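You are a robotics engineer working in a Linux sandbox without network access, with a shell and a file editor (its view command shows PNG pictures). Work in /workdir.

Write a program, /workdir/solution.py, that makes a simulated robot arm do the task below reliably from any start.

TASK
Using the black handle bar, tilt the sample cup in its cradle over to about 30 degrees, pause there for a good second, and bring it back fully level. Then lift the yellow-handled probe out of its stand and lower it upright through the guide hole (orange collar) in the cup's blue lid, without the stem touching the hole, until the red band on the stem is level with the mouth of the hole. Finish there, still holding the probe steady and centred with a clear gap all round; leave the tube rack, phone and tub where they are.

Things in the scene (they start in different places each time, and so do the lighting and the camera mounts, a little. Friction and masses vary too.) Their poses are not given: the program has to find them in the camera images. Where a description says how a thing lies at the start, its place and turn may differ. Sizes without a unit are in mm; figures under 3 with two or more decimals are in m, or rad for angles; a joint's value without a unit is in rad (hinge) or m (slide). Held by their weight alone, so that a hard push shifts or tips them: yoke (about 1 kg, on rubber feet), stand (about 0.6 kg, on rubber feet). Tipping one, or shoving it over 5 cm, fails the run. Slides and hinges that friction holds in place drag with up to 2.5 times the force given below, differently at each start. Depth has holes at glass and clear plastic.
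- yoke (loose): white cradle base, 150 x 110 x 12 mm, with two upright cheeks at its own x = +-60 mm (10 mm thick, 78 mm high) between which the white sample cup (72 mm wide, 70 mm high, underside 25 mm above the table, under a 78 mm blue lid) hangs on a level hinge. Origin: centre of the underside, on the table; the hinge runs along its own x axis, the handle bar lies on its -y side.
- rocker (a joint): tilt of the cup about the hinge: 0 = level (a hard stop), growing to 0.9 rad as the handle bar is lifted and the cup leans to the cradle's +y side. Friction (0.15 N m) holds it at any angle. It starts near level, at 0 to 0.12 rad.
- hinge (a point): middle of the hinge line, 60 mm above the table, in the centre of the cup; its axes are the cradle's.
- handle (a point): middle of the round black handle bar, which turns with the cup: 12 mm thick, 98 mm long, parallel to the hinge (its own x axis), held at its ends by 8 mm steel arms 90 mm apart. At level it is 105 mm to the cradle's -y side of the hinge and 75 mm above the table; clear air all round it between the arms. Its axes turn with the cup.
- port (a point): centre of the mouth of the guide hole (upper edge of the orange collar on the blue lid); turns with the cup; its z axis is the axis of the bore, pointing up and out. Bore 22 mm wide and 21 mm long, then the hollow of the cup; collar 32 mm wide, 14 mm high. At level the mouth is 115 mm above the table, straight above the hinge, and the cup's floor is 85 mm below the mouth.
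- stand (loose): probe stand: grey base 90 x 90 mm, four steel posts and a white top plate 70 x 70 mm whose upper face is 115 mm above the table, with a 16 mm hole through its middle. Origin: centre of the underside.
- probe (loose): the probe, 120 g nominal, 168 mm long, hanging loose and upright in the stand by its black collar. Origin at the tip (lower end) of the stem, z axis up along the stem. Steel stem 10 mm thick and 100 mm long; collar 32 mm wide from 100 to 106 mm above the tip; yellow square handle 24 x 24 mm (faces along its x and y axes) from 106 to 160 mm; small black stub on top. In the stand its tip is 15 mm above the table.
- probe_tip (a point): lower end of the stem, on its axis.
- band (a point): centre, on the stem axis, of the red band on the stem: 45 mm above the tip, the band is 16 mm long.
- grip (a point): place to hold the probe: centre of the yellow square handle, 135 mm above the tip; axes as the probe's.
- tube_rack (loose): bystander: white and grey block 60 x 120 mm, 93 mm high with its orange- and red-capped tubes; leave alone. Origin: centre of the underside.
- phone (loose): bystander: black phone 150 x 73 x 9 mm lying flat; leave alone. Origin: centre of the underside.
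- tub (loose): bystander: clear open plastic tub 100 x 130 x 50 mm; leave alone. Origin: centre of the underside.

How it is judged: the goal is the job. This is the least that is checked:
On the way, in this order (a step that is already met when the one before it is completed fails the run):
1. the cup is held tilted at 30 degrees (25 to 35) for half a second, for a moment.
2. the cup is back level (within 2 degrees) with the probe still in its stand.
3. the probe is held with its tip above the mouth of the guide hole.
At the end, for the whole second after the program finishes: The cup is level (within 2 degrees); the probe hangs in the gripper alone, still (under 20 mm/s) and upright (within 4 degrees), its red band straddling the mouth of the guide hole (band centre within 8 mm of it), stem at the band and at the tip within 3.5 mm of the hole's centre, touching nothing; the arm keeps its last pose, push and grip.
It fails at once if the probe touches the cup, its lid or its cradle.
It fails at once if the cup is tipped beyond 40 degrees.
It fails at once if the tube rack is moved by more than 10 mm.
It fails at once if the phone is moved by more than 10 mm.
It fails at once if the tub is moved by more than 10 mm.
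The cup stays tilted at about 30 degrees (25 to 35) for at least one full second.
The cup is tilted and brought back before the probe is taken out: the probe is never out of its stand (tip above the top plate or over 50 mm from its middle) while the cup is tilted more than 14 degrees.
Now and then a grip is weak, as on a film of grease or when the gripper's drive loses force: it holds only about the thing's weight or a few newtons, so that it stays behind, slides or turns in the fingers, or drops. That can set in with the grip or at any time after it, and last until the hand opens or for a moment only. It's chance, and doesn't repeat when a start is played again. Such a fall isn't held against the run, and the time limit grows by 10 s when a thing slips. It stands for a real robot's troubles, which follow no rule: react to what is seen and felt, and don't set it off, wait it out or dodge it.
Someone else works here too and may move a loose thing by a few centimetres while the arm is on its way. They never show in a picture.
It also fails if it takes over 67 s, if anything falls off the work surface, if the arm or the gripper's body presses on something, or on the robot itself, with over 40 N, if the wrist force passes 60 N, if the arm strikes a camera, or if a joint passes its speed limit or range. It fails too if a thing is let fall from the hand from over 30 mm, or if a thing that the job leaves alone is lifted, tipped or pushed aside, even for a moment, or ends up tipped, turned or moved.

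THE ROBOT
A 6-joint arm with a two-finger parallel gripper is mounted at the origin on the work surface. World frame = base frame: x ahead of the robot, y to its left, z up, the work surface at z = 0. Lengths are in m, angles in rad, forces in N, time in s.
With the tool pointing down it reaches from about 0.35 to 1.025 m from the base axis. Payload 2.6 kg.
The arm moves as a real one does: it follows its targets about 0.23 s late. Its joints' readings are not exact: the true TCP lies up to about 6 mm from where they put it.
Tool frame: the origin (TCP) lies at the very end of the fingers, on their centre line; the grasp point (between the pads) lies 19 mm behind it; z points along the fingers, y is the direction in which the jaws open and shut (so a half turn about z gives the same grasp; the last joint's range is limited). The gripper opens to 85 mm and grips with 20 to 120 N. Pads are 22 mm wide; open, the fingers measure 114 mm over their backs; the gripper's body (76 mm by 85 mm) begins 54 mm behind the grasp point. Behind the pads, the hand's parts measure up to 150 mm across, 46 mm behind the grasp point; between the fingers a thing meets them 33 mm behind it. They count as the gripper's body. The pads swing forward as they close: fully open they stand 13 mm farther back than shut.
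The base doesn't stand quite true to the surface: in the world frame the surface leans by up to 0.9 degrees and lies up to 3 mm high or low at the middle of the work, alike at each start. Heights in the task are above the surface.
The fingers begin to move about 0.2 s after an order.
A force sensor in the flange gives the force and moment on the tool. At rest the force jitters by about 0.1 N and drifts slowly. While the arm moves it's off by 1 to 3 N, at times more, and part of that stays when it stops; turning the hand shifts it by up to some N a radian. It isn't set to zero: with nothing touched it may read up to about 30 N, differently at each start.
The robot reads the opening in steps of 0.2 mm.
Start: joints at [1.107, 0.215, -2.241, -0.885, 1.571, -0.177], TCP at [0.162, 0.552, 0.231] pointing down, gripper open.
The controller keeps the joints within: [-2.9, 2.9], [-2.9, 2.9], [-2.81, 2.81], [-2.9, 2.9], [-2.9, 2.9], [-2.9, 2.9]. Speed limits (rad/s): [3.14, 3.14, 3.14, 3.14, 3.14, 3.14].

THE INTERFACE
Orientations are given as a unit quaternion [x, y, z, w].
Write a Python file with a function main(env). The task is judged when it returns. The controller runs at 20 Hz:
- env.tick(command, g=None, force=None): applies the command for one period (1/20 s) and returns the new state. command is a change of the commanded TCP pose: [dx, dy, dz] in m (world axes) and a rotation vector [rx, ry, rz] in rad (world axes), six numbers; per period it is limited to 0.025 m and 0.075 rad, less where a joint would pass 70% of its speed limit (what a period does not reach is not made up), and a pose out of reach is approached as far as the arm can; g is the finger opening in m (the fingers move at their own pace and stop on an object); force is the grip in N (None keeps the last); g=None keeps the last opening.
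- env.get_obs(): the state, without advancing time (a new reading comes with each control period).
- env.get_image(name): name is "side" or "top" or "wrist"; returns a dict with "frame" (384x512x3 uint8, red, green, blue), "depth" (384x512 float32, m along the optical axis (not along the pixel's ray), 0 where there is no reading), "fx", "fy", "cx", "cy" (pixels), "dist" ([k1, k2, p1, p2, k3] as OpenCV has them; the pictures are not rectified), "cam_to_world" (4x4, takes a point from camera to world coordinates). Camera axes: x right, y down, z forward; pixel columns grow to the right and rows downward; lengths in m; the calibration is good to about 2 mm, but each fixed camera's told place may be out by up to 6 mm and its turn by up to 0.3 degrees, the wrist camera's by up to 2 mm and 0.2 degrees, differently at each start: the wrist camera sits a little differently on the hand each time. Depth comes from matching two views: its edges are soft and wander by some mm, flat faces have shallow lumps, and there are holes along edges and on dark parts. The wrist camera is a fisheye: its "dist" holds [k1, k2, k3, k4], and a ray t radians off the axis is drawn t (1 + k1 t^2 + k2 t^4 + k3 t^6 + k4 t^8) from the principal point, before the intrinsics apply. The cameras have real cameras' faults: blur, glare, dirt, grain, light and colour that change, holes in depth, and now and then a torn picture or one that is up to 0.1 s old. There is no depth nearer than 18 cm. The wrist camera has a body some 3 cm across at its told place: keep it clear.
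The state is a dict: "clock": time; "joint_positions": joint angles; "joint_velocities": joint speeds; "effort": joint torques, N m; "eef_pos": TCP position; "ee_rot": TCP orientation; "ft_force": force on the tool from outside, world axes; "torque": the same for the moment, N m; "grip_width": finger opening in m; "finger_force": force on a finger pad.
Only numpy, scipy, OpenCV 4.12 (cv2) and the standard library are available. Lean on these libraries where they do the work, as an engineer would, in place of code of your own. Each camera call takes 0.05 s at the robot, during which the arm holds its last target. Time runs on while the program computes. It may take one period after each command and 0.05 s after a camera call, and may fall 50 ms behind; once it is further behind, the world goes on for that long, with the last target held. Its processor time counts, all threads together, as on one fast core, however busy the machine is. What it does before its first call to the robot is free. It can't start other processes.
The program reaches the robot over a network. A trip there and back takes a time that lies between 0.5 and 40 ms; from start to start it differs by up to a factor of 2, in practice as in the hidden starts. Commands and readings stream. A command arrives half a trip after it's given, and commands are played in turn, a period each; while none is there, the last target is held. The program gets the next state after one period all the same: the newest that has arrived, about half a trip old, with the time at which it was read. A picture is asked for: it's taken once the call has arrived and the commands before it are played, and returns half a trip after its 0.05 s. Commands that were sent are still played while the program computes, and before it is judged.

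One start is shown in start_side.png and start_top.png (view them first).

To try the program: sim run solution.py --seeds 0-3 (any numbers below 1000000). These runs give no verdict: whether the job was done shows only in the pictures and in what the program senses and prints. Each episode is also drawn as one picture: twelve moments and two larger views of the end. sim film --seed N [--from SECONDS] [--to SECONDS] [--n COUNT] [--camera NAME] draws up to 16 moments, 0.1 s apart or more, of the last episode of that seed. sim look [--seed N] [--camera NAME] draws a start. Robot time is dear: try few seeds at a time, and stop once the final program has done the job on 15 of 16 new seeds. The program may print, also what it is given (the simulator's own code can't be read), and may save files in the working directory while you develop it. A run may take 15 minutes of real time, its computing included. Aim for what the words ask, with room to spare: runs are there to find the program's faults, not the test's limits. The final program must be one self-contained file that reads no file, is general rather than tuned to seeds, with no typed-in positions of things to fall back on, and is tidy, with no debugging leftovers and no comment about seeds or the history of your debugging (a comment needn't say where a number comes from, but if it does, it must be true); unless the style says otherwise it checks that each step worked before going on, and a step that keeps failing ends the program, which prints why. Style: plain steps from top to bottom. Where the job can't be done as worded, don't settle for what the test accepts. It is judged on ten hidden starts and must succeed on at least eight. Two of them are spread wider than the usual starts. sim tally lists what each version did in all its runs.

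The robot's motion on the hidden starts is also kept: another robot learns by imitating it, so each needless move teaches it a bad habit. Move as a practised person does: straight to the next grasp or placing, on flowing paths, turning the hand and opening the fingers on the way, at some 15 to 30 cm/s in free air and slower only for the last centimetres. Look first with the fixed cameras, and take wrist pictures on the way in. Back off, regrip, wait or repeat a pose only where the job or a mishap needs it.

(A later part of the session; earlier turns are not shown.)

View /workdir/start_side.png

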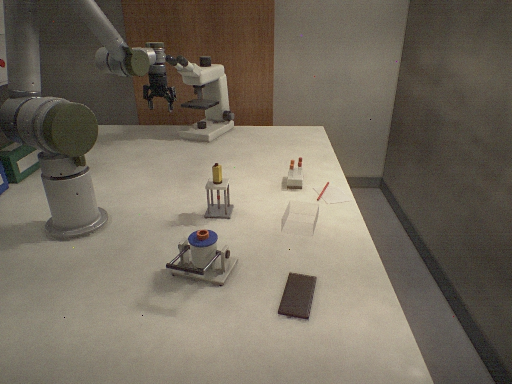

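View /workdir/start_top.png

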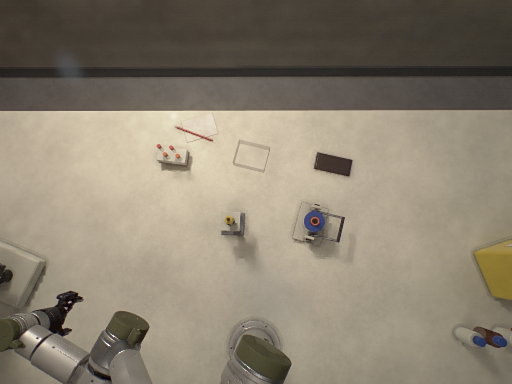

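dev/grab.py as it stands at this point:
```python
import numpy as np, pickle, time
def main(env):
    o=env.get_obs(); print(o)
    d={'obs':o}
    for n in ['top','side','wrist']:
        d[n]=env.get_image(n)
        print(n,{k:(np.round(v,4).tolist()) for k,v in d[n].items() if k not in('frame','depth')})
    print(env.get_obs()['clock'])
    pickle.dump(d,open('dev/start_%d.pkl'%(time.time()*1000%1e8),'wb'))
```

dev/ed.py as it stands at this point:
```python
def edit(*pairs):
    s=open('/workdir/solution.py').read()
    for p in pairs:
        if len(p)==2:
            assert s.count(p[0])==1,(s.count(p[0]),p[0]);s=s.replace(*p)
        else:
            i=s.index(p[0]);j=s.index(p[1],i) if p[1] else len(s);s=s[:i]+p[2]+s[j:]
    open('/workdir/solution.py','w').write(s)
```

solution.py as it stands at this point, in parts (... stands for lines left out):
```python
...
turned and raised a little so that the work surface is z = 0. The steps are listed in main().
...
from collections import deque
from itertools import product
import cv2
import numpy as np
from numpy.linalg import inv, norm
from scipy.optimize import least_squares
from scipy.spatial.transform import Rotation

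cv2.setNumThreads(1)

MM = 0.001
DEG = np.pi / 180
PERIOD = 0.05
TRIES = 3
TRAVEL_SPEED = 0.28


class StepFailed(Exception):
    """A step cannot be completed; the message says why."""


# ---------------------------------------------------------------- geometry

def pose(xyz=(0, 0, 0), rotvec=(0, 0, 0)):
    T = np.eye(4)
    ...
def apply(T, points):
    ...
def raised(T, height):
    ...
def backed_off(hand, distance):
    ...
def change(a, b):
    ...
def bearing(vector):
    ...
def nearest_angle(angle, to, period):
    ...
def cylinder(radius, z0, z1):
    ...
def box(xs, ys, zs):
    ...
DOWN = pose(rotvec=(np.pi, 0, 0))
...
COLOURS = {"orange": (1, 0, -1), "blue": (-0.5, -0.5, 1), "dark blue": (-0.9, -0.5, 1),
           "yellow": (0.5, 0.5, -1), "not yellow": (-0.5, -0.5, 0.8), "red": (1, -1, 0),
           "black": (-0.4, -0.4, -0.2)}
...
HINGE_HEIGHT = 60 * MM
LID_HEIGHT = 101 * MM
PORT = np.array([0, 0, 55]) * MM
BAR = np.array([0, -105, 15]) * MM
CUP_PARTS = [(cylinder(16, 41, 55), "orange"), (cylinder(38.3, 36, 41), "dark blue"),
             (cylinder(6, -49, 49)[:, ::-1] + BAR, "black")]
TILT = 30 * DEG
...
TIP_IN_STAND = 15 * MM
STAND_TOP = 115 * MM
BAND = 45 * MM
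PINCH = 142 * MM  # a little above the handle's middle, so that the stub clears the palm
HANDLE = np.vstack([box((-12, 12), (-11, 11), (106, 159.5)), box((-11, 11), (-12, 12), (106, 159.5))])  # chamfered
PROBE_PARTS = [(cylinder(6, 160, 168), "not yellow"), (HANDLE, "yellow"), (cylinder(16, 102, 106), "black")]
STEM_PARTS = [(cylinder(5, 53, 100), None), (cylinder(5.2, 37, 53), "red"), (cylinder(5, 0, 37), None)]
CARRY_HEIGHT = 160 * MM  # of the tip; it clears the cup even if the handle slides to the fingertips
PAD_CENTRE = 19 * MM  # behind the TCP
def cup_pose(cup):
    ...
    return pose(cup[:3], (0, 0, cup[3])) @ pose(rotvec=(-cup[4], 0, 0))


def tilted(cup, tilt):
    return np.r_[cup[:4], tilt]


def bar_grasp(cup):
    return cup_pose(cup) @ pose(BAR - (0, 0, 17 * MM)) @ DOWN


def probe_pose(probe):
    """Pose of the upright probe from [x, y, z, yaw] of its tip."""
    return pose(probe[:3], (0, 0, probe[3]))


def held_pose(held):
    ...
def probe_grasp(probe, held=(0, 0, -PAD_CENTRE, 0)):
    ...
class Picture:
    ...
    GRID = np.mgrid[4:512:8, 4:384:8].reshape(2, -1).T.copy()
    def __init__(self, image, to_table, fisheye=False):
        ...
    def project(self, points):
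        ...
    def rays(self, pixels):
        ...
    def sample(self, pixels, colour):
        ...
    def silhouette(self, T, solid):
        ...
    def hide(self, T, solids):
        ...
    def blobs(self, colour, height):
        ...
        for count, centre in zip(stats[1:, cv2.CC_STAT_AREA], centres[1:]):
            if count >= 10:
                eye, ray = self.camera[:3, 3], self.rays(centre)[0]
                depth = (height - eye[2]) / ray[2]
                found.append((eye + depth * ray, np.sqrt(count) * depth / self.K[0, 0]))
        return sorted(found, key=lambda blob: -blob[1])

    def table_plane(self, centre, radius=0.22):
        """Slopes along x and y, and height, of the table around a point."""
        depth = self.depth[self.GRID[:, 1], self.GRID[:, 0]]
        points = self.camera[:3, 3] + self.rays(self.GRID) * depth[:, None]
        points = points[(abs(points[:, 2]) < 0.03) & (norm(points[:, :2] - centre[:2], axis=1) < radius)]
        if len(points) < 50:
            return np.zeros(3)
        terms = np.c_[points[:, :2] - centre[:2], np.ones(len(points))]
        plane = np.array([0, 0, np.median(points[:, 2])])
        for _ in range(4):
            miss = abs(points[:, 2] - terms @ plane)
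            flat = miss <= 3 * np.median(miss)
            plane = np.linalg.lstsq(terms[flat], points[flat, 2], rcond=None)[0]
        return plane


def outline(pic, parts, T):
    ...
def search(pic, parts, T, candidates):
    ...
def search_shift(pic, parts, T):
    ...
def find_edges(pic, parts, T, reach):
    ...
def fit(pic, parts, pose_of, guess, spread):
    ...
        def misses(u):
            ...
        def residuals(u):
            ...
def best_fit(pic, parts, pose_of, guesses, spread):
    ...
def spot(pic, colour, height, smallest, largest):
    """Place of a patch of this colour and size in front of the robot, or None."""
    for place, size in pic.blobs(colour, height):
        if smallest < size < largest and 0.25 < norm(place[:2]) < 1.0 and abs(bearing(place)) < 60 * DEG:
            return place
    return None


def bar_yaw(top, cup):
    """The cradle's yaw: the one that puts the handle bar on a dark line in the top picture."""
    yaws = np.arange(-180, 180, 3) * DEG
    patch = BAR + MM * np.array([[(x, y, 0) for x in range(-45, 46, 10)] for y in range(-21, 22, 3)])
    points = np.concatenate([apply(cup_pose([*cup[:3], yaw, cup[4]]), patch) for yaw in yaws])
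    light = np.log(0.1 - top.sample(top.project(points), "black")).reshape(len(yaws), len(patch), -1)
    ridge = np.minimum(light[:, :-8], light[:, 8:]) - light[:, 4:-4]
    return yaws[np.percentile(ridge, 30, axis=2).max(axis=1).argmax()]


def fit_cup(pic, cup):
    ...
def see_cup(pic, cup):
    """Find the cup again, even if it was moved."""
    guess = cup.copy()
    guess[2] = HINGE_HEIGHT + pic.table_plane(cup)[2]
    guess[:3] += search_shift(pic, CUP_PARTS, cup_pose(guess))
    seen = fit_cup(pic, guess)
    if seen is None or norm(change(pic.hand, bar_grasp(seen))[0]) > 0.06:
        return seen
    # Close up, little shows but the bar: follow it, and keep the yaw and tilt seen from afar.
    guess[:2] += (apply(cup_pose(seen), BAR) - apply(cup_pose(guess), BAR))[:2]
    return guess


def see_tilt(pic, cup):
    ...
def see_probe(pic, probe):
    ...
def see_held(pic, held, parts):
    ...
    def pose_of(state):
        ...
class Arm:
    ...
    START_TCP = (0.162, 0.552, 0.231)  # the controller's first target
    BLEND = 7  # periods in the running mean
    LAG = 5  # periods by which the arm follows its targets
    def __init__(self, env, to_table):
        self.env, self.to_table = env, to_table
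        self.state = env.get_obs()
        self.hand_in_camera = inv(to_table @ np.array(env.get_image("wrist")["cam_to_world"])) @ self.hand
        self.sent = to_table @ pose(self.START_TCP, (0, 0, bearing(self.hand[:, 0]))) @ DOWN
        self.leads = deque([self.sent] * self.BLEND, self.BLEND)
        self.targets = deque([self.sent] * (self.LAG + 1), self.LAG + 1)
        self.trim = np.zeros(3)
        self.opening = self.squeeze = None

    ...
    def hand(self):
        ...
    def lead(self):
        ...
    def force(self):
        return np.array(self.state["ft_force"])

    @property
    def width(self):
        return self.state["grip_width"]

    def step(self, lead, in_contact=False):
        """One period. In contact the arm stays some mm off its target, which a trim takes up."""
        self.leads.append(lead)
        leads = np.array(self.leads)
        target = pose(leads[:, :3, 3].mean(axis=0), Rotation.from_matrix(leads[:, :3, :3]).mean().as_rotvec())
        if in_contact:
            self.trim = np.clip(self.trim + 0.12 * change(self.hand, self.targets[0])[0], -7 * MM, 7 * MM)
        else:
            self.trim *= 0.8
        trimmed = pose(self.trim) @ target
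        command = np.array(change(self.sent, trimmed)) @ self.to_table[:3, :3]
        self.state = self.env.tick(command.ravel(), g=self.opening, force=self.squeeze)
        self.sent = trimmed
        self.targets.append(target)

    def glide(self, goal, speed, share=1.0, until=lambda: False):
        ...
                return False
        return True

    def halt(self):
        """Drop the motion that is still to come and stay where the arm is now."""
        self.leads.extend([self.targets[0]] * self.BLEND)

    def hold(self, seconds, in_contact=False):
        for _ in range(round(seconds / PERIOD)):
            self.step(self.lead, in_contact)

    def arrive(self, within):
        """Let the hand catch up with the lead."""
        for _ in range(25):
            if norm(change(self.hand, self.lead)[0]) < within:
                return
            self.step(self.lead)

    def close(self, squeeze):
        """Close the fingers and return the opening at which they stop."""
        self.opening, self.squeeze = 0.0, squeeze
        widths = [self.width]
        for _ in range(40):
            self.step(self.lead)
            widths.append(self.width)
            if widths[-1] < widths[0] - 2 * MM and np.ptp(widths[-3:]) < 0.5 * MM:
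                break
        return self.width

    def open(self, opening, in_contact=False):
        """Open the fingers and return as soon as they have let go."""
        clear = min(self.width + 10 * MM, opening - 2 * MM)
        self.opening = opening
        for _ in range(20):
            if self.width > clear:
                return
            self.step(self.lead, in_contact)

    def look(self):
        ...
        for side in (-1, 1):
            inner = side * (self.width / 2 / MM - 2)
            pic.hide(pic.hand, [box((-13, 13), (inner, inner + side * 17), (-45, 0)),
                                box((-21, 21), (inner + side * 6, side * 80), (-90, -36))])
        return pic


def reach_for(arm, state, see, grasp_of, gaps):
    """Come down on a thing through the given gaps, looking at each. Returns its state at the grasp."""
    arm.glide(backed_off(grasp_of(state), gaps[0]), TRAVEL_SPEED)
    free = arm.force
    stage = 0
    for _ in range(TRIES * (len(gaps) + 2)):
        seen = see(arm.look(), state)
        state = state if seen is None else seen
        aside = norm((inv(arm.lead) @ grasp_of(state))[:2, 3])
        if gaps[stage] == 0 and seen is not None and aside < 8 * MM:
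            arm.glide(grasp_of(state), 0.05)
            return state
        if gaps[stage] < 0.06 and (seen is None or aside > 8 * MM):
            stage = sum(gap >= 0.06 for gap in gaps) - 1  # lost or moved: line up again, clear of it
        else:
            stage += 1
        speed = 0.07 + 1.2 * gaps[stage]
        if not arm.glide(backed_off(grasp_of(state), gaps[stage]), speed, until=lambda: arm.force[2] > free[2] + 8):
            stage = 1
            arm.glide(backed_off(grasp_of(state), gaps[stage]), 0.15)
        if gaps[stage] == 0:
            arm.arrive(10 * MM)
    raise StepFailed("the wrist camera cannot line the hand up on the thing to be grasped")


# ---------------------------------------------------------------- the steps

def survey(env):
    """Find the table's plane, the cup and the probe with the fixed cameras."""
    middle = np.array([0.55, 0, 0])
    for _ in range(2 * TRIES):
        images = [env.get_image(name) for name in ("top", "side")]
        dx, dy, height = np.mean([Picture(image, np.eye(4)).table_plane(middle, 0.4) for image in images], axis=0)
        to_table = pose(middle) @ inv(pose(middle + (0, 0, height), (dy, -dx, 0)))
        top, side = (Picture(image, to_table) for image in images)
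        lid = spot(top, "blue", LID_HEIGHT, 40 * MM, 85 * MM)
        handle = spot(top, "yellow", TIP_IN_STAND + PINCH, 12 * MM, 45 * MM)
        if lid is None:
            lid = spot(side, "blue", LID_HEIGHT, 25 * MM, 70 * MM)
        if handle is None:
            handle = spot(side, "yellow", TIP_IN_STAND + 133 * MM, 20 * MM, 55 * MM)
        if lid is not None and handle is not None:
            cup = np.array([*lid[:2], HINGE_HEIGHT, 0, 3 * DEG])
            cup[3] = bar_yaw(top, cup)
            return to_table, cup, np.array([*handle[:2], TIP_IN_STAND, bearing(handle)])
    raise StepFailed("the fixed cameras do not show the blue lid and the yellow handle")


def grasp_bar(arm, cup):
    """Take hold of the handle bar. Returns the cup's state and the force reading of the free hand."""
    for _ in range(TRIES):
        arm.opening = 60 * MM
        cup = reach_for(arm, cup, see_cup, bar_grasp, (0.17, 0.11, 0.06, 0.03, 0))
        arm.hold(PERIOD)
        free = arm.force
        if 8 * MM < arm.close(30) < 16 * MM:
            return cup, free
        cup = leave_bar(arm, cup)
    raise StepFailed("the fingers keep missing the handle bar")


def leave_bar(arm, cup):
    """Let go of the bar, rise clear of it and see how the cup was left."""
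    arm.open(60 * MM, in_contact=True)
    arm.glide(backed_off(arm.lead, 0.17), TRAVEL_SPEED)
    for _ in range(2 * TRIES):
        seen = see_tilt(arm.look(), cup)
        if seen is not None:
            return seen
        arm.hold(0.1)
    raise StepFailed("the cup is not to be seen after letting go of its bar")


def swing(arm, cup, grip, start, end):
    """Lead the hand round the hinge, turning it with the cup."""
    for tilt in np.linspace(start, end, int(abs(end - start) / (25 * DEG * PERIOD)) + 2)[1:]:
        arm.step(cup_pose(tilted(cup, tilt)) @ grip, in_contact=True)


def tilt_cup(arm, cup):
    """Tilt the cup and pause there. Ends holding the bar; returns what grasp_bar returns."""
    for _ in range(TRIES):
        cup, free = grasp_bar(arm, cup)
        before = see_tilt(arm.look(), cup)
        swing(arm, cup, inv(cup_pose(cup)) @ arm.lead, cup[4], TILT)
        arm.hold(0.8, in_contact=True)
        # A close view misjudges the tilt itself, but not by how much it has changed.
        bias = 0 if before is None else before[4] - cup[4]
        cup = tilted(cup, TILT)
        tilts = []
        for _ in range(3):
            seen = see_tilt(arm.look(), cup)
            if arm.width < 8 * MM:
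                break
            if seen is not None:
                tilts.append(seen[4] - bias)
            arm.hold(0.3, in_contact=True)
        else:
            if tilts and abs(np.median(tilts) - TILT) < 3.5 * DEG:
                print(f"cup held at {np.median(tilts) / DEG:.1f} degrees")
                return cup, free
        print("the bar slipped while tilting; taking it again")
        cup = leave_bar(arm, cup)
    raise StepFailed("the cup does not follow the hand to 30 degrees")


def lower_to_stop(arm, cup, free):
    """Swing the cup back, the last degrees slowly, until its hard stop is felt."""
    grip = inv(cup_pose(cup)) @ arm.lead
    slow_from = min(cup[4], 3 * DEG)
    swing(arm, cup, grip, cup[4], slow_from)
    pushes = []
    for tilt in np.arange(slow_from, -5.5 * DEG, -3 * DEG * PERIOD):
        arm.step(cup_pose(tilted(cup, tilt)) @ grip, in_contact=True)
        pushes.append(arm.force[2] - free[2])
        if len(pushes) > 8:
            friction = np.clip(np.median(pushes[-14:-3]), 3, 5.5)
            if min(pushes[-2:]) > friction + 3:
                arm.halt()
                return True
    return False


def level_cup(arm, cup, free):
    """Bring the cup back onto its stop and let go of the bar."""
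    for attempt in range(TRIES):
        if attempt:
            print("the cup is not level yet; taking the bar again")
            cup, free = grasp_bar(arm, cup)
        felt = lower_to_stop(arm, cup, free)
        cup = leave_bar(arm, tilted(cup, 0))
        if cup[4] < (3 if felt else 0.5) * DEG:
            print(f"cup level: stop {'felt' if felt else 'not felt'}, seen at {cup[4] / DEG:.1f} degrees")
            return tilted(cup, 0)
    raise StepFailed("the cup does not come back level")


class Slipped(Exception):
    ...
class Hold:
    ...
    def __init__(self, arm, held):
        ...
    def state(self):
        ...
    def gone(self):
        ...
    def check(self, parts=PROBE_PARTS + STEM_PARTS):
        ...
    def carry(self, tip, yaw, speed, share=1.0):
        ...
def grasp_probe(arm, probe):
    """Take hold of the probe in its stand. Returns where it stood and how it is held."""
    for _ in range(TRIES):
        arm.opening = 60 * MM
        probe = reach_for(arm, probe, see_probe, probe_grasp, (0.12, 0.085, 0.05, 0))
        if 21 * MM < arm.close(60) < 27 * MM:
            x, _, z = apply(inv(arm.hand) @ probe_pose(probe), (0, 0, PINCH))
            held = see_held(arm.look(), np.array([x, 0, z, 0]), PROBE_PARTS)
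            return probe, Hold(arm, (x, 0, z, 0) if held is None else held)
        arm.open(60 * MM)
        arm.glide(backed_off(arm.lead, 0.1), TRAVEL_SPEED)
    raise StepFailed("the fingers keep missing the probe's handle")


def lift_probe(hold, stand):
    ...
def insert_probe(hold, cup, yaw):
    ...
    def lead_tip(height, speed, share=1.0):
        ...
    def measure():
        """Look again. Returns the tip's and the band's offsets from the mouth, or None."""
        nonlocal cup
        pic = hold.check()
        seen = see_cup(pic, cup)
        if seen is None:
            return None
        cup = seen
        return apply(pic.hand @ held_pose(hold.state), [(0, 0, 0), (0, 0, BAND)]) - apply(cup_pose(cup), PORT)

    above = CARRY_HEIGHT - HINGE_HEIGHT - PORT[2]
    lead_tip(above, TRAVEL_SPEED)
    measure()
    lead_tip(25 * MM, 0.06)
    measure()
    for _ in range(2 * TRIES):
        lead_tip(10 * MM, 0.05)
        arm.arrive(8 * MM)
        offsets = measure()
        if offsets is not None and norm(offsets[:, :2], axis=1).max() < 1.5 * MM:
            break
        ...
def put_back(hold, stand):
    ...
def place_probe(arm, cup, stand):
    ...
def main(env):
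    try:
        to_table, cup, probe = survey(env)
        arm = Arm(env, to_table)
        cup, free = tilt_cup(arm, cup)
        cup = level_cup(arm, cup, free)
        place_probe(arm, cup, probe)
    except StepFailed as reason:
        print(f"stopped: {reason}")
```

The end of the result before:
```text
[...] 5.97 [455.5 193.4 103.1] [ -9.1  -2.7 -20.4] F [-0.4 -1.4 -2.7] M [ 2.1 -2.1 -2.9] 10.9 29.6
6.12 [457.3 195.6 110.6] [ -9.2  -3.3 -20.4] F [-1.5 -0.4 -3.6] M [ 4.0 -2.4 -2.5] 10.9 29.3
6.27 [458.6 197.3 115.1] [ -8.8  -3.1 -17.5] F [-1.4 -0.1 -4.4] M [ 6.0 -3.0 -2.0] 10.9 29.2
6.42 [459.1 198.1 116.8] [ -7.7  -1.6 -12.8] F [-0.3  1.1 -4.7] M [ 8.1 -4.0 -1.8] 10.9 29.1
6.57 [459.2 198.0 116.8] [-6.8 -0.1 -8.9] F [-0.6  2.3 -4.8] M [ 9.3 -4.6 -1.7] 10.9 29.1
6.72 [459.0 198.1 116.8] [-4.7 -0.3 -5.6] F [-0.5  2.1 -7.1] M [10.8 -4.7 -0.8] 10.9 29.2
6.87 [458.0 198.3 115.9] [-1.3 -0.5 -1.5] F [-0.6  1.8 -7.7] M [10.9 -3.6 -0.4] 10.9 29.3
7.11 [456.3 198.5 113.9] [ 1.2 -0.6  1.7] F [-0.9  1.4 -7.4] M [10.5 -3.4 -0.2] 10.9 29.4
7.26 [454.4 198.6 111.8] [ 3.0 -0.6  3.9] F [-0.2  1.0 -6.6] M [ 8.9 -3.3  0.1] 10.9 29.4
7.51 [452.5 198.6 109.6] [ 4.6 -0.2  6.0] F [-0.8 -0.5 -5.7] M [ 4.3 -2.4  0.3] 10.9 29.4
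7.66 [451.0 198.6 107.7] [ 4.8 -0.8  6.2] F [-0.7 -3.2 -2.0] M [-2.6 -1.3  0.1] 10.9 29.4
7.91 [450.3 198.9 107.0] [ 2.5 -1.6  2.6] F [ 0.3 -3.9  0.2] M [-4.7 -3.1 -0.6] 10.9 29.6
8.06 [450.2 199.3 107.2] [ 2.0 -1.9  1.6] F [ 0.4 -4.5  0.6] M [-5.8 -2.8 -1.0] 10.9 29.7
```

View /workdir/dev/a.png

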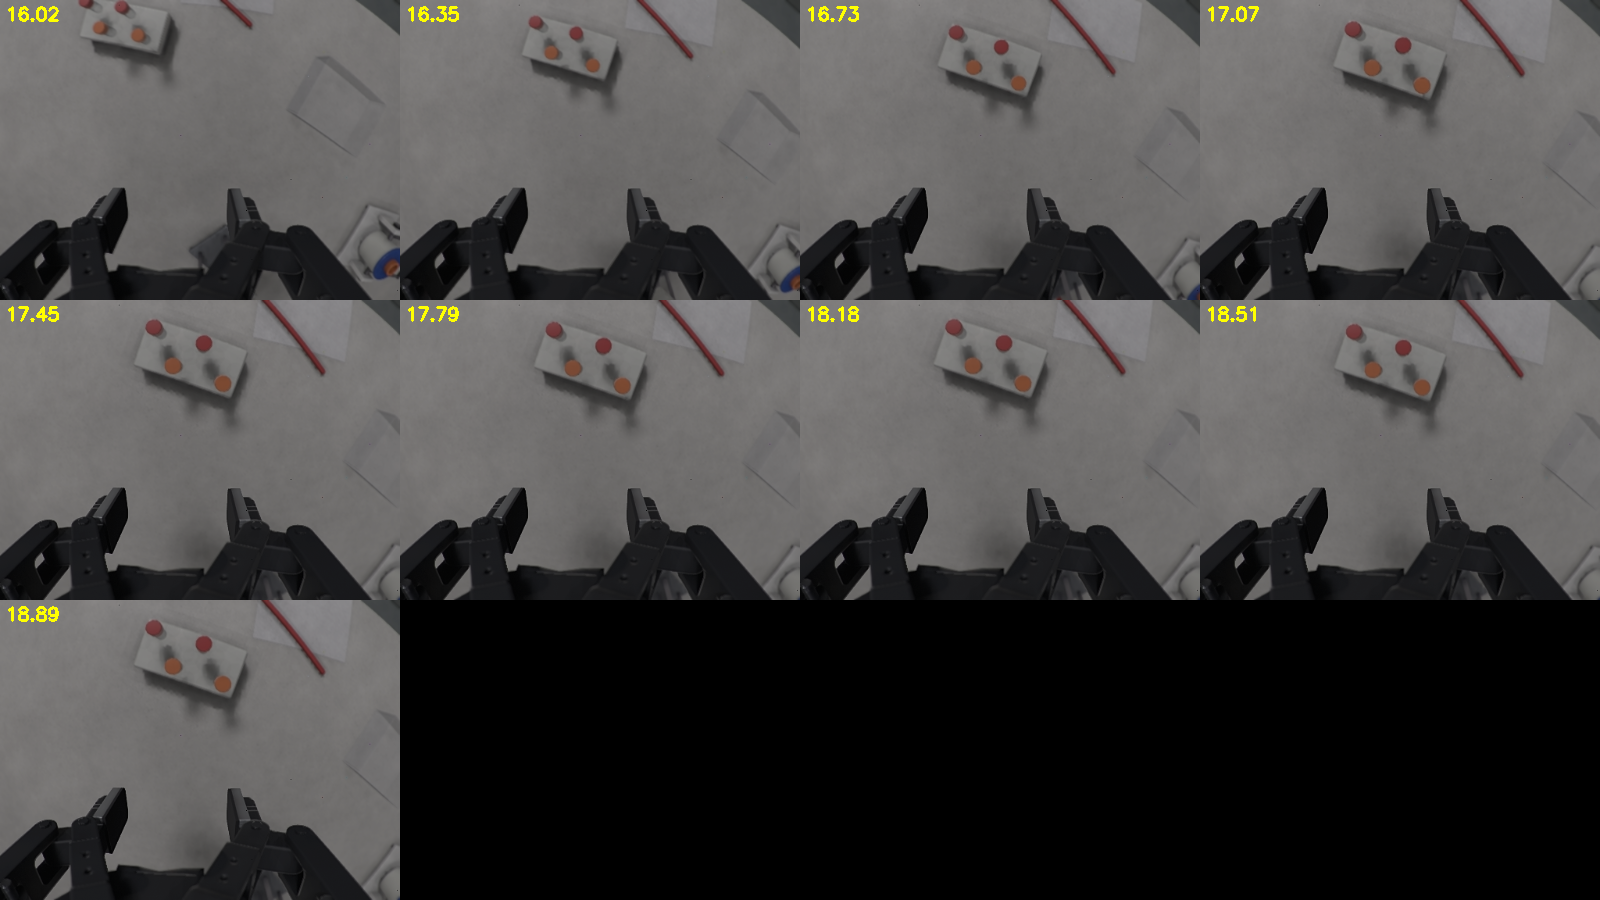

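```bash
cd /workdir; sed -i 's/; print(o)//; /print(/d' dev/grab.py; sim run dev/grab.py --seeds 100-123 | tail -1; cat > dev/t5.py <<'E'
import pickle,glob
exec(open('solution.py').read())
S=[]
for f in sorted(glob.glob('dev/r2/*')):
    L=pickle.load(open(f,'rb'));S.append({'top':L['img'][0][1],'side':L['img'][1][1]})
S+=[pickle.load(open(f,'rb')) for f in sorted(glob.glob('dev/start_*'))]
ims=[]
for k,d in enumerate(S):
    class E:
        def get_image(s,n): return d[n]
    try: T,cup,pr=survey(E())
    except StepFailed: print(k,'FAIL');continue
    top=Picture(d['top'],T);side=Picture(d['side'],T)
    print(k,np.round(cup[:2],2),round(cup[3]/DEG),np.round(pr[:2],3),'bar-probe %.2f'%norm(apply(cup_pose(cup),BAR)[:2]-pr[:2]))
    im=d['top']['frame'][...,::-1].copy()
    for p in apply(cup_pose(cup),BAR),pr[:3]+(0,0,.15): cv2.circle(im,tuple(top.project(p).round().astype(int).tolist()),9,(0,255,0),1)
    im=im[120:280,130:396];cv2.putText(im,str(k),(3,15),0,.5,(255,0,0),2);ims.append(im)
while len(ims)%6: ims.append(ims[0]*0)
cv2.imwrite('dev/a.png',np.vstack([np.hstack(ims[i:i+6]) for i in range(0,len(ims),6)]))
E
python3 dev/t5.py
```

View /workdir/dev/a.png

```text
24 run
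0 [ 0.45 -0.25] -12 [0.572 0.079] bar-probe 0.46
1 [0.49 0.18] -6 [ 0.494 -0.193] bar-probe 0.27
2 [0.48 0.28] -18 [ 0.536 -0.082] bar-probe 0.28
3 [ 0.57 -0.26] 3 [0.663 0.312] bar-probe 0.68
4 [ 0.57 -0.26] 3 [0.663 0.312] bar-probe 0.68
5 [ 0.55 -0.14] 21 [0.5   0.124] bar-probe 0.38
6 [0.57 0.2 ] -18 [ 0.443 -0.071] bar-probe 0.20
7 [0.52 0.12] -21 [ 0.501 -0.239] bar-probe 0.26
8 [0.48 0.28] -18 [ 0.536 -0.082] bar-probe 0.28
9 [ 0.45 -0.25] -12 [0.572 0.079] bar-probe 0.46
10 [ 0.52 -0.16] 15 [0.512 0.13 ] bar-probe 0.39
11 [ 0.55 -0.18] 3 [0.474 0.186] bar-probe 0.48
12 [0.55 0.13] -6 [ 0.53  -0.064] bar-probe 0.10
13 [0.56 0.06] -21 [ 0.564 -0.281] bar-probe 0.25
14 [0.47 0.24] -18 [ 0.572 -0.097] bar-probe 0.27
15 [0.52 0.25] 0 [ 0.463 -0.145] bar-probe 0.30
16 [ 0.49 -0.09] 0 [0.511 0.258] bar-probe 0.45
17 [0.41 0.13] 9 [ 0.411 -0.223] bar-probe 0.25
18 [ 0.43 -0.17] 0 [0.456 0.072] bar-probe 0.35
19 [0.44 0.12] -6 [ 0.555 -0.242] bar-probe 0.28
20 [0.54 0.08] 6 [ 0.612 -0.285] bar-probe 0.27
21 [ 0.45 -0.2 ] -6 [0.426 0.19 ] bar-probe 0.50
22 [ 0.47 -0.27] 9 [0.629 0.058] bar-probe 0.46
23 [0.56 0.18] -21 [ 0.509 -0.157] bar-probe 0.24
24 [ 0.51 -0.24] 15 [0.456 0.187] bar-probe 0.53
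25 [0.5  0.13] 6 [ 0.553 -0.226] bar-probe 0.26
26 [0.61 0.27] -6 [ 0.475 -0.297] bar-probe 0.48
27 [0.47 0.31] 21 [ 0.612 -0.121] bar-probe 0.34
28 [ 0.58 -0.12] -15 [0.487 0.258] bar-probe 0.49
29 [0.43 0.3 ] -15 [ 0.456 -0.172] bar-probe 0.37
30 [0.49 0.13] -12 [ 0.604 -0.176] bar-probe 0.25
31 [0.39 0.23] 3 [ 0.532 -0.207] bar-probe 0.36
32 [ 0.57 -0.1 ] -15 [0.617 0.246] bar-probe 0.46
33 [0.5  0.09] 6 [0.705 0.341] bar-probe 0.40
```

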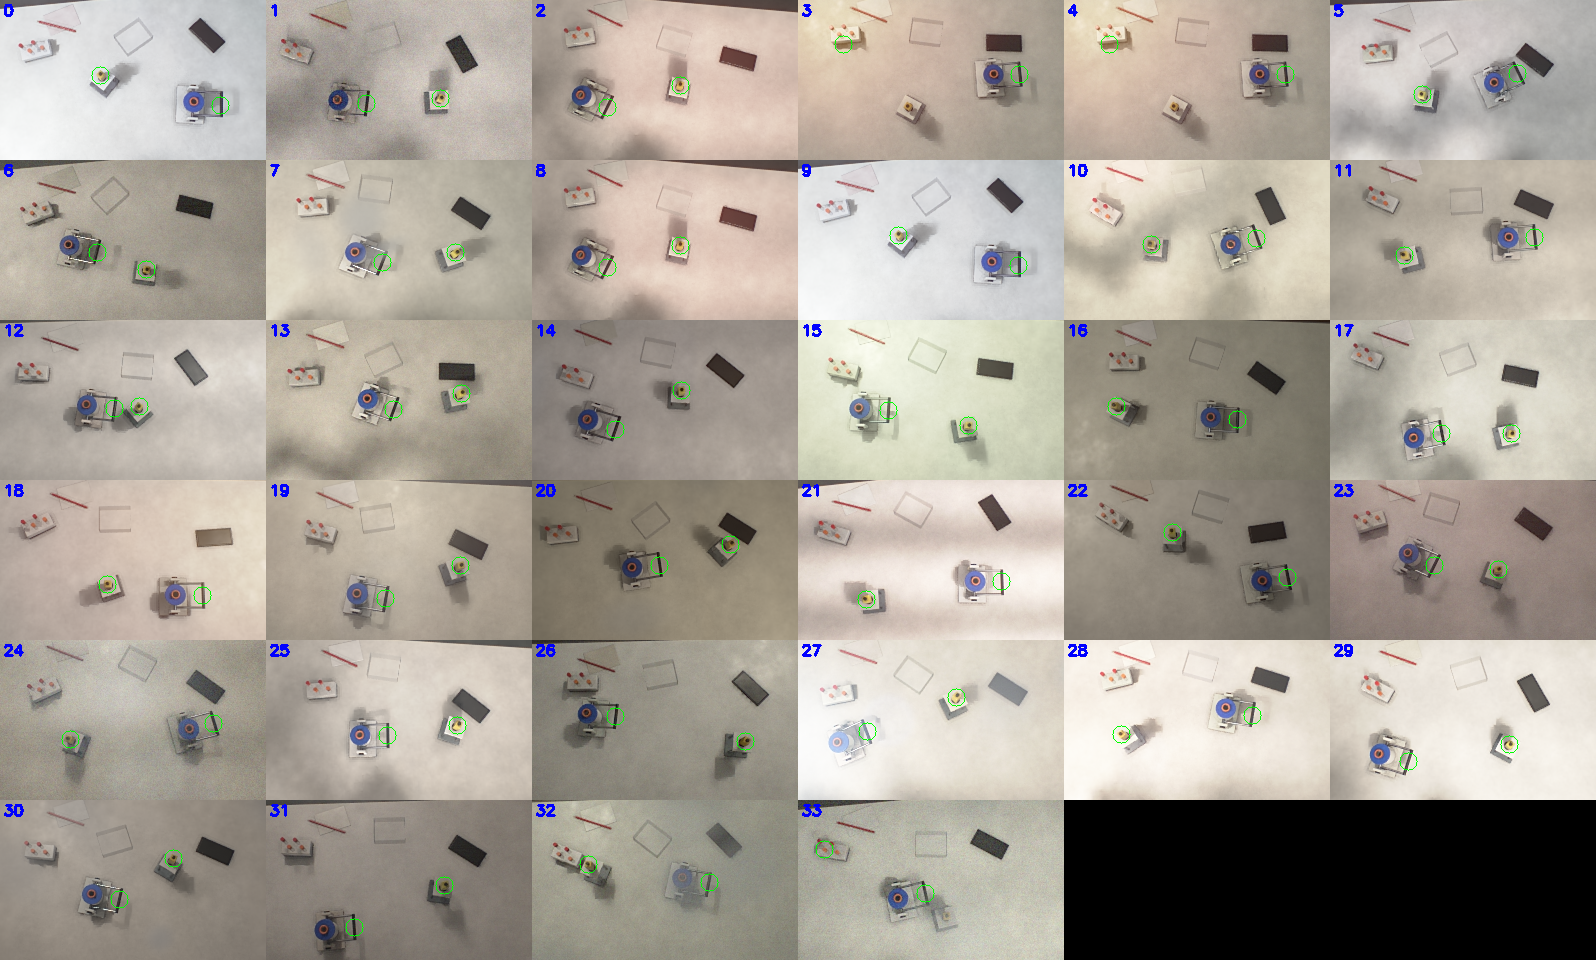

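```bash
cd /workdir/dev; python3 - <<'E'
from ed import edit
edit(('    def blobs','    def table_plane','''    def at_height(self, pixels, height):
        eye, rays = self.camera[:3, 3], self.rays(pixels)
        return eye + rays * (height - eye[2]) / rays[:, 2:]

'''),
('def spot(','def bar_yaw','''def spot(pics, colour, height, size):
    """Place of a thing of this colour, height and size in front of the robot, or None.

    Candidates are patches that stand out from their surroundings in a fixed camera's picture.
    The one that the colours and depths of all pictures bear out best is taken.
    """
    contrasts, places = [], []
    for pic in pics:
        blur = 0.25 * size * pic.K[0, 0] / apply(pic.to_camera, WORK_MIDDLE)[2]
        tint = cv2.transform(pic.rgb, np.float32([COLOURS[colour]])) / (cv2.transform(pic.rgb, np.ones((1, 3))) + 1)
        contrast = cv2.GaussianBlur(tint, (0, 0), blur) - cv2.blur(tint, (int(10 * blur) | 1,) * 2)
        contrasts.append(cv2.dilate(contrast, np.ones((9, 9))))
        peaks = np.argwhere((contrast == contrasts[-1]) & (contrast > 0.008))[:, ::-1]
        places += list(pic.at_height(peaks, height)) if len(peaks) else []
    places = np.array([p for p in places if 0.25 < norm(p[:2]) < 1.0 and abs(bearing(p)) < 60 * DEG])
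    if len(places) == 0:
        return None

    scores = np.zeros(len(places))
    for pic, contrast in zip(pics, contrasts):
        u, v = np.clip(pic.project(places).round(), 0, np.array(contrast.shape[::-1]) - 1).astype(int).T
        nearest = cv2.erode(np.where(pic.depth > 0, pic.depth, np.float32(9)), np.ones((5, 5)))[v, u]
        agrees = abs(nearest - apply(pic.to_camera, places)[:, 2]) < 0.05
        scores += np.sqrt(np.maximum(contrast[v, u], 0)) * np.where(agrees, 1, 0.3)
    if scores.max() < 0.25:
        return None
    # Of the sightings of that same thing, the first camera's is the most exact.
    return places[np.argmax(norm(places - places[scores.argmax()], axis=1) < 0.03)]


'''),
('TRAVEL_SPEED = 0.28\n','TRAVEL_SPEED = 0.28\nWORK_MIDDLE = np.array([0.55, 0, 0])  # the table is measured around here\n'),
('def bar_grasp','def probe_pose','''def bar_grasp(cup, stand):
    """Hand pose and finger opening for the bar. Near the stand, the hand keeps slim and leans away."""
    to_stand = (apply(inv(cup_pose(tilted(cup, 0))), stand[:3]) - BAR)[:2]
    crowding = np.interp(norm(to_stand), (0.11, 0.16), (1, 0))
    along = -18 * MM * crowding * np.tanh(to_stand[0] / 0.02)
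    on_bar = cup_pose(cup) @ pose(BAR + (along, 0, 0), (-12 * DEG * crowding, 0, 0)) @ DOWN
    return on_bar @ pose((0, 0, (16 - 4 * crowding) * MM)), (46 - 18 * crowding) * MM


'''),
('norm(change(pic.hand, bar_grasp(seen))[0]) > 0.06','norm(pic.hand[:3, 3] - apply(cup_pose(seen), BAR)) > 0.045'),
('        self.sent = to_table @ pose(self.START','        self.opening = self.squeeze','''        start = to_table @ pose(self.START_TCP, (0, 0, bearing(self.hand[:, 0]))) @ DOWN
        self.leads = deque([start] * self.BLEND, self.BLEND)
        self.targets = deque([start] * (self.LAG + 1), self.LAG + 1)
'''),
('    def step(self','    def glide','''    def step(self, lead):
        self.leads.append(lead)
        leads = np.array(self.leads)
        target = pose(leads[:, :3, 3].mean(axis=0), Rotation.from_matrix(leads[:, :3, :3]).mean().as_rotvec())
        command = np.array(change(self.targets[-1], target)) @ self.to_table[:3, :3]
        self.state = self.env.tick(command.ravel(), g=self.opening, force=self.squeeze)
        self.targets.append(target)

'''),
('def hold(self, seconds, in_contact=False):\n        for _ in range(round(seconds / PERIOD)):\n            self.step(self.lead, in_contact)','def hold(self, seconds):\n        for _ in range(round(seconds / PERIOD)):\n            self.step(self.lead)'),
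('opening, in_contact=False','opening'),('self.step(self.lead, in_contact)','self.step(self.lead)'),('self.width + 10 * MM','self.width + 3 * MM'),
('    middle = np.array([0.55','        if lid is not None and','''    for _ in range(2 * TRIES):
        images = [env.get_image(name) for name in ("top", "side")]
        planes = [Picture(image, np.eye(4)).table_plane(WORK_MIDDLE, 0.4) for image in images]
        dx, dy, height = np.mean(planes, axis=0)
        to_table = pose(WORK_MIDDLE) @ inv(pose(WORK_MIDDLE + (0, 0, height), (dy, -dx, 0)))
        top, side = (Picture(image, to_table) for image in images)
        lid = spot((top, side), "blue", LID_HEIGHT, 78 * MM)
        handle = spot((top, side), "yellow", TIP_IN_STAND + PINCH, 36 * MM)
'''),
('def grasp_bar','def lower_to_stop','''def grasp_bar(arm, cup, stand):
    """Take hold of the handle bar. Returns the cup's state and the force reading of the free hand."""
    for _ in range(TRIES):
        cup = reach_for(arm, cup, see_cup, lambda state: bar_grasp(state, stand), (0.17, 0.11, 0.06, 0.03, 0))
        free = arm.force
        if 8 * MM < arm.close(30) < 16 * MM:
            return cup, free
        cup = leave_bar(arm, cup)
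    raise StepFailed("the fingers keep missing the handle bar")


def leave_bar(arm, cup):
    """Let go of the bar, rise clear of it and see how the cup was left."""
    arm.open(30 * MM)
    arm.glide(backed_off(arm.lead, 0.17), TRAVEL_SPEED)
    for _ in range(2 * TRIES):
        seen = see_tilt(arm.look(), cup)
        if seen is not None:
            return seen
        arm.hold(0.1)
    raise StepFailed("the cup is not to be seen after letting go of its bar")


def swing(arm, cup, grip, end):
    """Lead the hand round the hinge, turning it with the cup."""
    for tilt in np.linspace(cup[4], end, int(abs(end - cup[4]) / (25 * DEG * PERIOD)) + 2)[1:]:
        arm.step(cup_pose(tilted(cup, tilt)) @ grip)


def tilt_cup(arm, cup, stand):
    """Tilt the cup and pause there. Ends holding the bar; returns what grasp_bar returns."""
    for _ in range(TRIES):
        cup, free = grasp_bar(arm, cup, stand)
        # A close view misjudges the tilt itself, but hardly by how much it changes.
        before = see_tilt(arm.look(), cup)
        bias = 0 if before is None else before[4] - cup[4]
        swing(arm, cup, inv(cup_pose(cup)) @ arm.lead, TILT)
        cup = tilted(cup, TILT)
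        tilts = []
        for pause in (0.8, 0.4, 0.4):
            if arm.width > 8 * MM:
                arm.hold(pause)
                seen = see_tilt(arm.look(), cup)
                tilts += [] if seen is None else [seen[4] - bias]
        if arm.width > 8 * MM and tilts and -3 * DEG < np.median(tilts) - TILT < 5 * DEG:
            print(f"cup held at {np.median(tilts) / DEG:.1f} degrees")
            return cup, free
        print("the bar slipped while tilting; taking it again")
        cup = leave_bar(arm, cup)
    raise StepFailed("the cup does not follow the hand to 30 degrees")


'''),
('swing(arm, cup, grip, cup[4], slow_from)','swing(arm, cup, grip, slow_from)'),('@ grip, in_contact=True)','@ grip)'),
('def level_cup(arm, cup, free)','def level_cup(arm, cup, stand, free)'),('cup, free = grasp_bar(arm, cup)\n','cup, free = grasp_bar(arm, cup, stand)\n'),
('tilt_cup(arm, cup)\n','tilt_cup(arm, cup, probe)\n'),('level_cup(arm, cup, free)','level_cup(arm, cup, probe, free)'),
('def reach_for','\n\n# ------','''def reach_for(arm, state, see, grasp_of, gaps):
    """Come down on a thing through the given gaps, looking at each. Returns its state at the grasp."""
    grasp, arm.opening = grasp_of(state)
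    arm.glide(backed_off(grasp, gaps[0]), TRAVEL_SPEED)
    free = arm.force
    stage = 0
    for _ in range(TRIES * len(gaps)):
        seen = see(arm.look(), state)
        if seen is None and gaps[stage] < 0.06:
            seen = see(arm.look(), state)
        state = state if seen is None else seen
        grasp, arm.opening = grasp_of(state)
        lined_up = seen is not None and norm((inv(arm.lead) @ grasp)[:2, 3]) < 8 * MM
        if lined_up and gaps[stage] == 0:
            arm.glide(grasp, 0.05)
            return state
        if lined_up or gaps[stage] >= 0.06:
            stage += 1
        else:
            stage = sum(gap >= 0.06 for gap in gaps) - 1  # lost or moved: line up again, clear of it
        speed = 0.07 + 1.2 * gaps[stage]
        if not arm.glide(backed_off(grasp, gaps[stage]), speed, until=lambda: arm.force[2] > free[2] + 9):
            stage = 1
            arm.glide(backed_off(arm.lead, 0.06), 0.15)
        if gaps[stage] == 0:
            arm.arrive(10 * MM)
    raise StepFailed("the wrist camera cannot line the hand up on the thing to be grasped")
'''),
('''        arm.opening = 60 * MM
        probe = reach_for(arm, probe, see_probe, probe_grasp, (0.12, 0.085, 0.05, 0))''','''        probe = reach_for(arm, probe, see_probe, lambda state: (probe_grasp(state), 60 * MM), (0.12, 0.09, 0.065, 0.04, 0))'''),
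('''axis=1).max() < 1.5 * MM:
            break''','''axis=1).max() < 2 * MM:
            break'''))
E
cd ..; time python3 dev/t5.py
```

```text
0 [ 0.43 -0.25] -6 [0.569 0.078] bar-probe 0.46
1 [0.49 0.16] 123 [ 0.494 -0.192] bar-probe 0.42
2 [0.48 0.25] 6 [ 0.534 -0.08 ] bar-probe 0.23
3 [ 0.55 -0.25] 6 [0.438 0.061] bar-probe 0.43
4 [ 0.55 -0.25] 6 [0.438 0.061] bar-probe 0.43
5 [ 0.54 -0.18] -159 [0.499 0.123] bar-probe 0.20
6 [0.57 0.19] -180 [ 0.441 -0.072] bar-probe 0.38
7 [0.5  0.13] -21 [ 0.5   -0.235] bar-probe 0.27
8 [0.48 0.25] 6 [ 0.534 -0.08 ] bar-probe 0.23
9 [ 0.43 -0.25] -6 [0.569 0.078] bar-probe 0.46
10 [ 0.5  -0.17] 18 [0.513 0.131] bar-probe 0.40
11 [ 0.54 -0.22] -177 [0.475 0.185] bar-probe 0.30
12 [0.57 0.1 ] -102 [ 0.528 -0.066] bar-probe 0.19
13 [0.55 0.05] -21 [ 0.566 -0.28 ] bar-probe 0.24
14 [0.46 0.23] -18 [ 0.571 -0.099] bar-probe 0.28
15 [0.52 0.23] 90 [ 0.463 -0.143] bar-probe 0.41
16 [ 0.47 -0.08] 0 [0.512 0.259] bar-probe 0.45
17 [0.39 0.12] 12 [ 0.409 -0.221] bar-probe 0.24
18 [ 0.41 -0.18] 3 [0.455 0.07 ] bar-probe 0.35
19 [0.42 0.11] -6 [ 0.553 -0.241] bar-probe 0.29
20 [0.52 0.08] 9 [ 0.612 -0.287] bar-probe 0.27
21 [ 0.43 -0.2 ] -6 [0.424 0.189] bar-probe 0.49
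22 [ 0.45 -0.26] -180 [0.63  0.057] bar-probe 0.27
23 [0.56 0.16] 90 [ 0.511 -0.156] bar-probe 0.35
24 [ 0.5  -0.27] -165 [0.455 0.187] bar-probe 0.36
25 [0.48 0.12] 6 [ 0.55  -0.224] bar-probe 0.25
26 [0.6  0.26] 93 [ 0.475 -0.293] bar-probe 0.60
27 [0.48 0.3 ] -69 [ 0.61  -0.119] bar-probe 0.44
28 [ 0.56 -0.12] -12 [0.488 0.258] bar-probe 0.49
29 [0.43 0.28] 90 [ 0.453 -0.172] bar-probe 0.46
30 [0.47 0.13] -12 [ 0.603 -0.175] bar-probe 0.25
31 [0.4  0.22] 108 [ 0.532 -0.204] bar-probe 0.45
32 [ 0.58 -0.12] -15 [0.615 0.245] bar-probe 0.47
33 [0.48 0.09] 12 [ 0.411 -0.083] bar-probe 0.12

real	0m2.489s
user	0m2.277s
sys	0m0.612s
```

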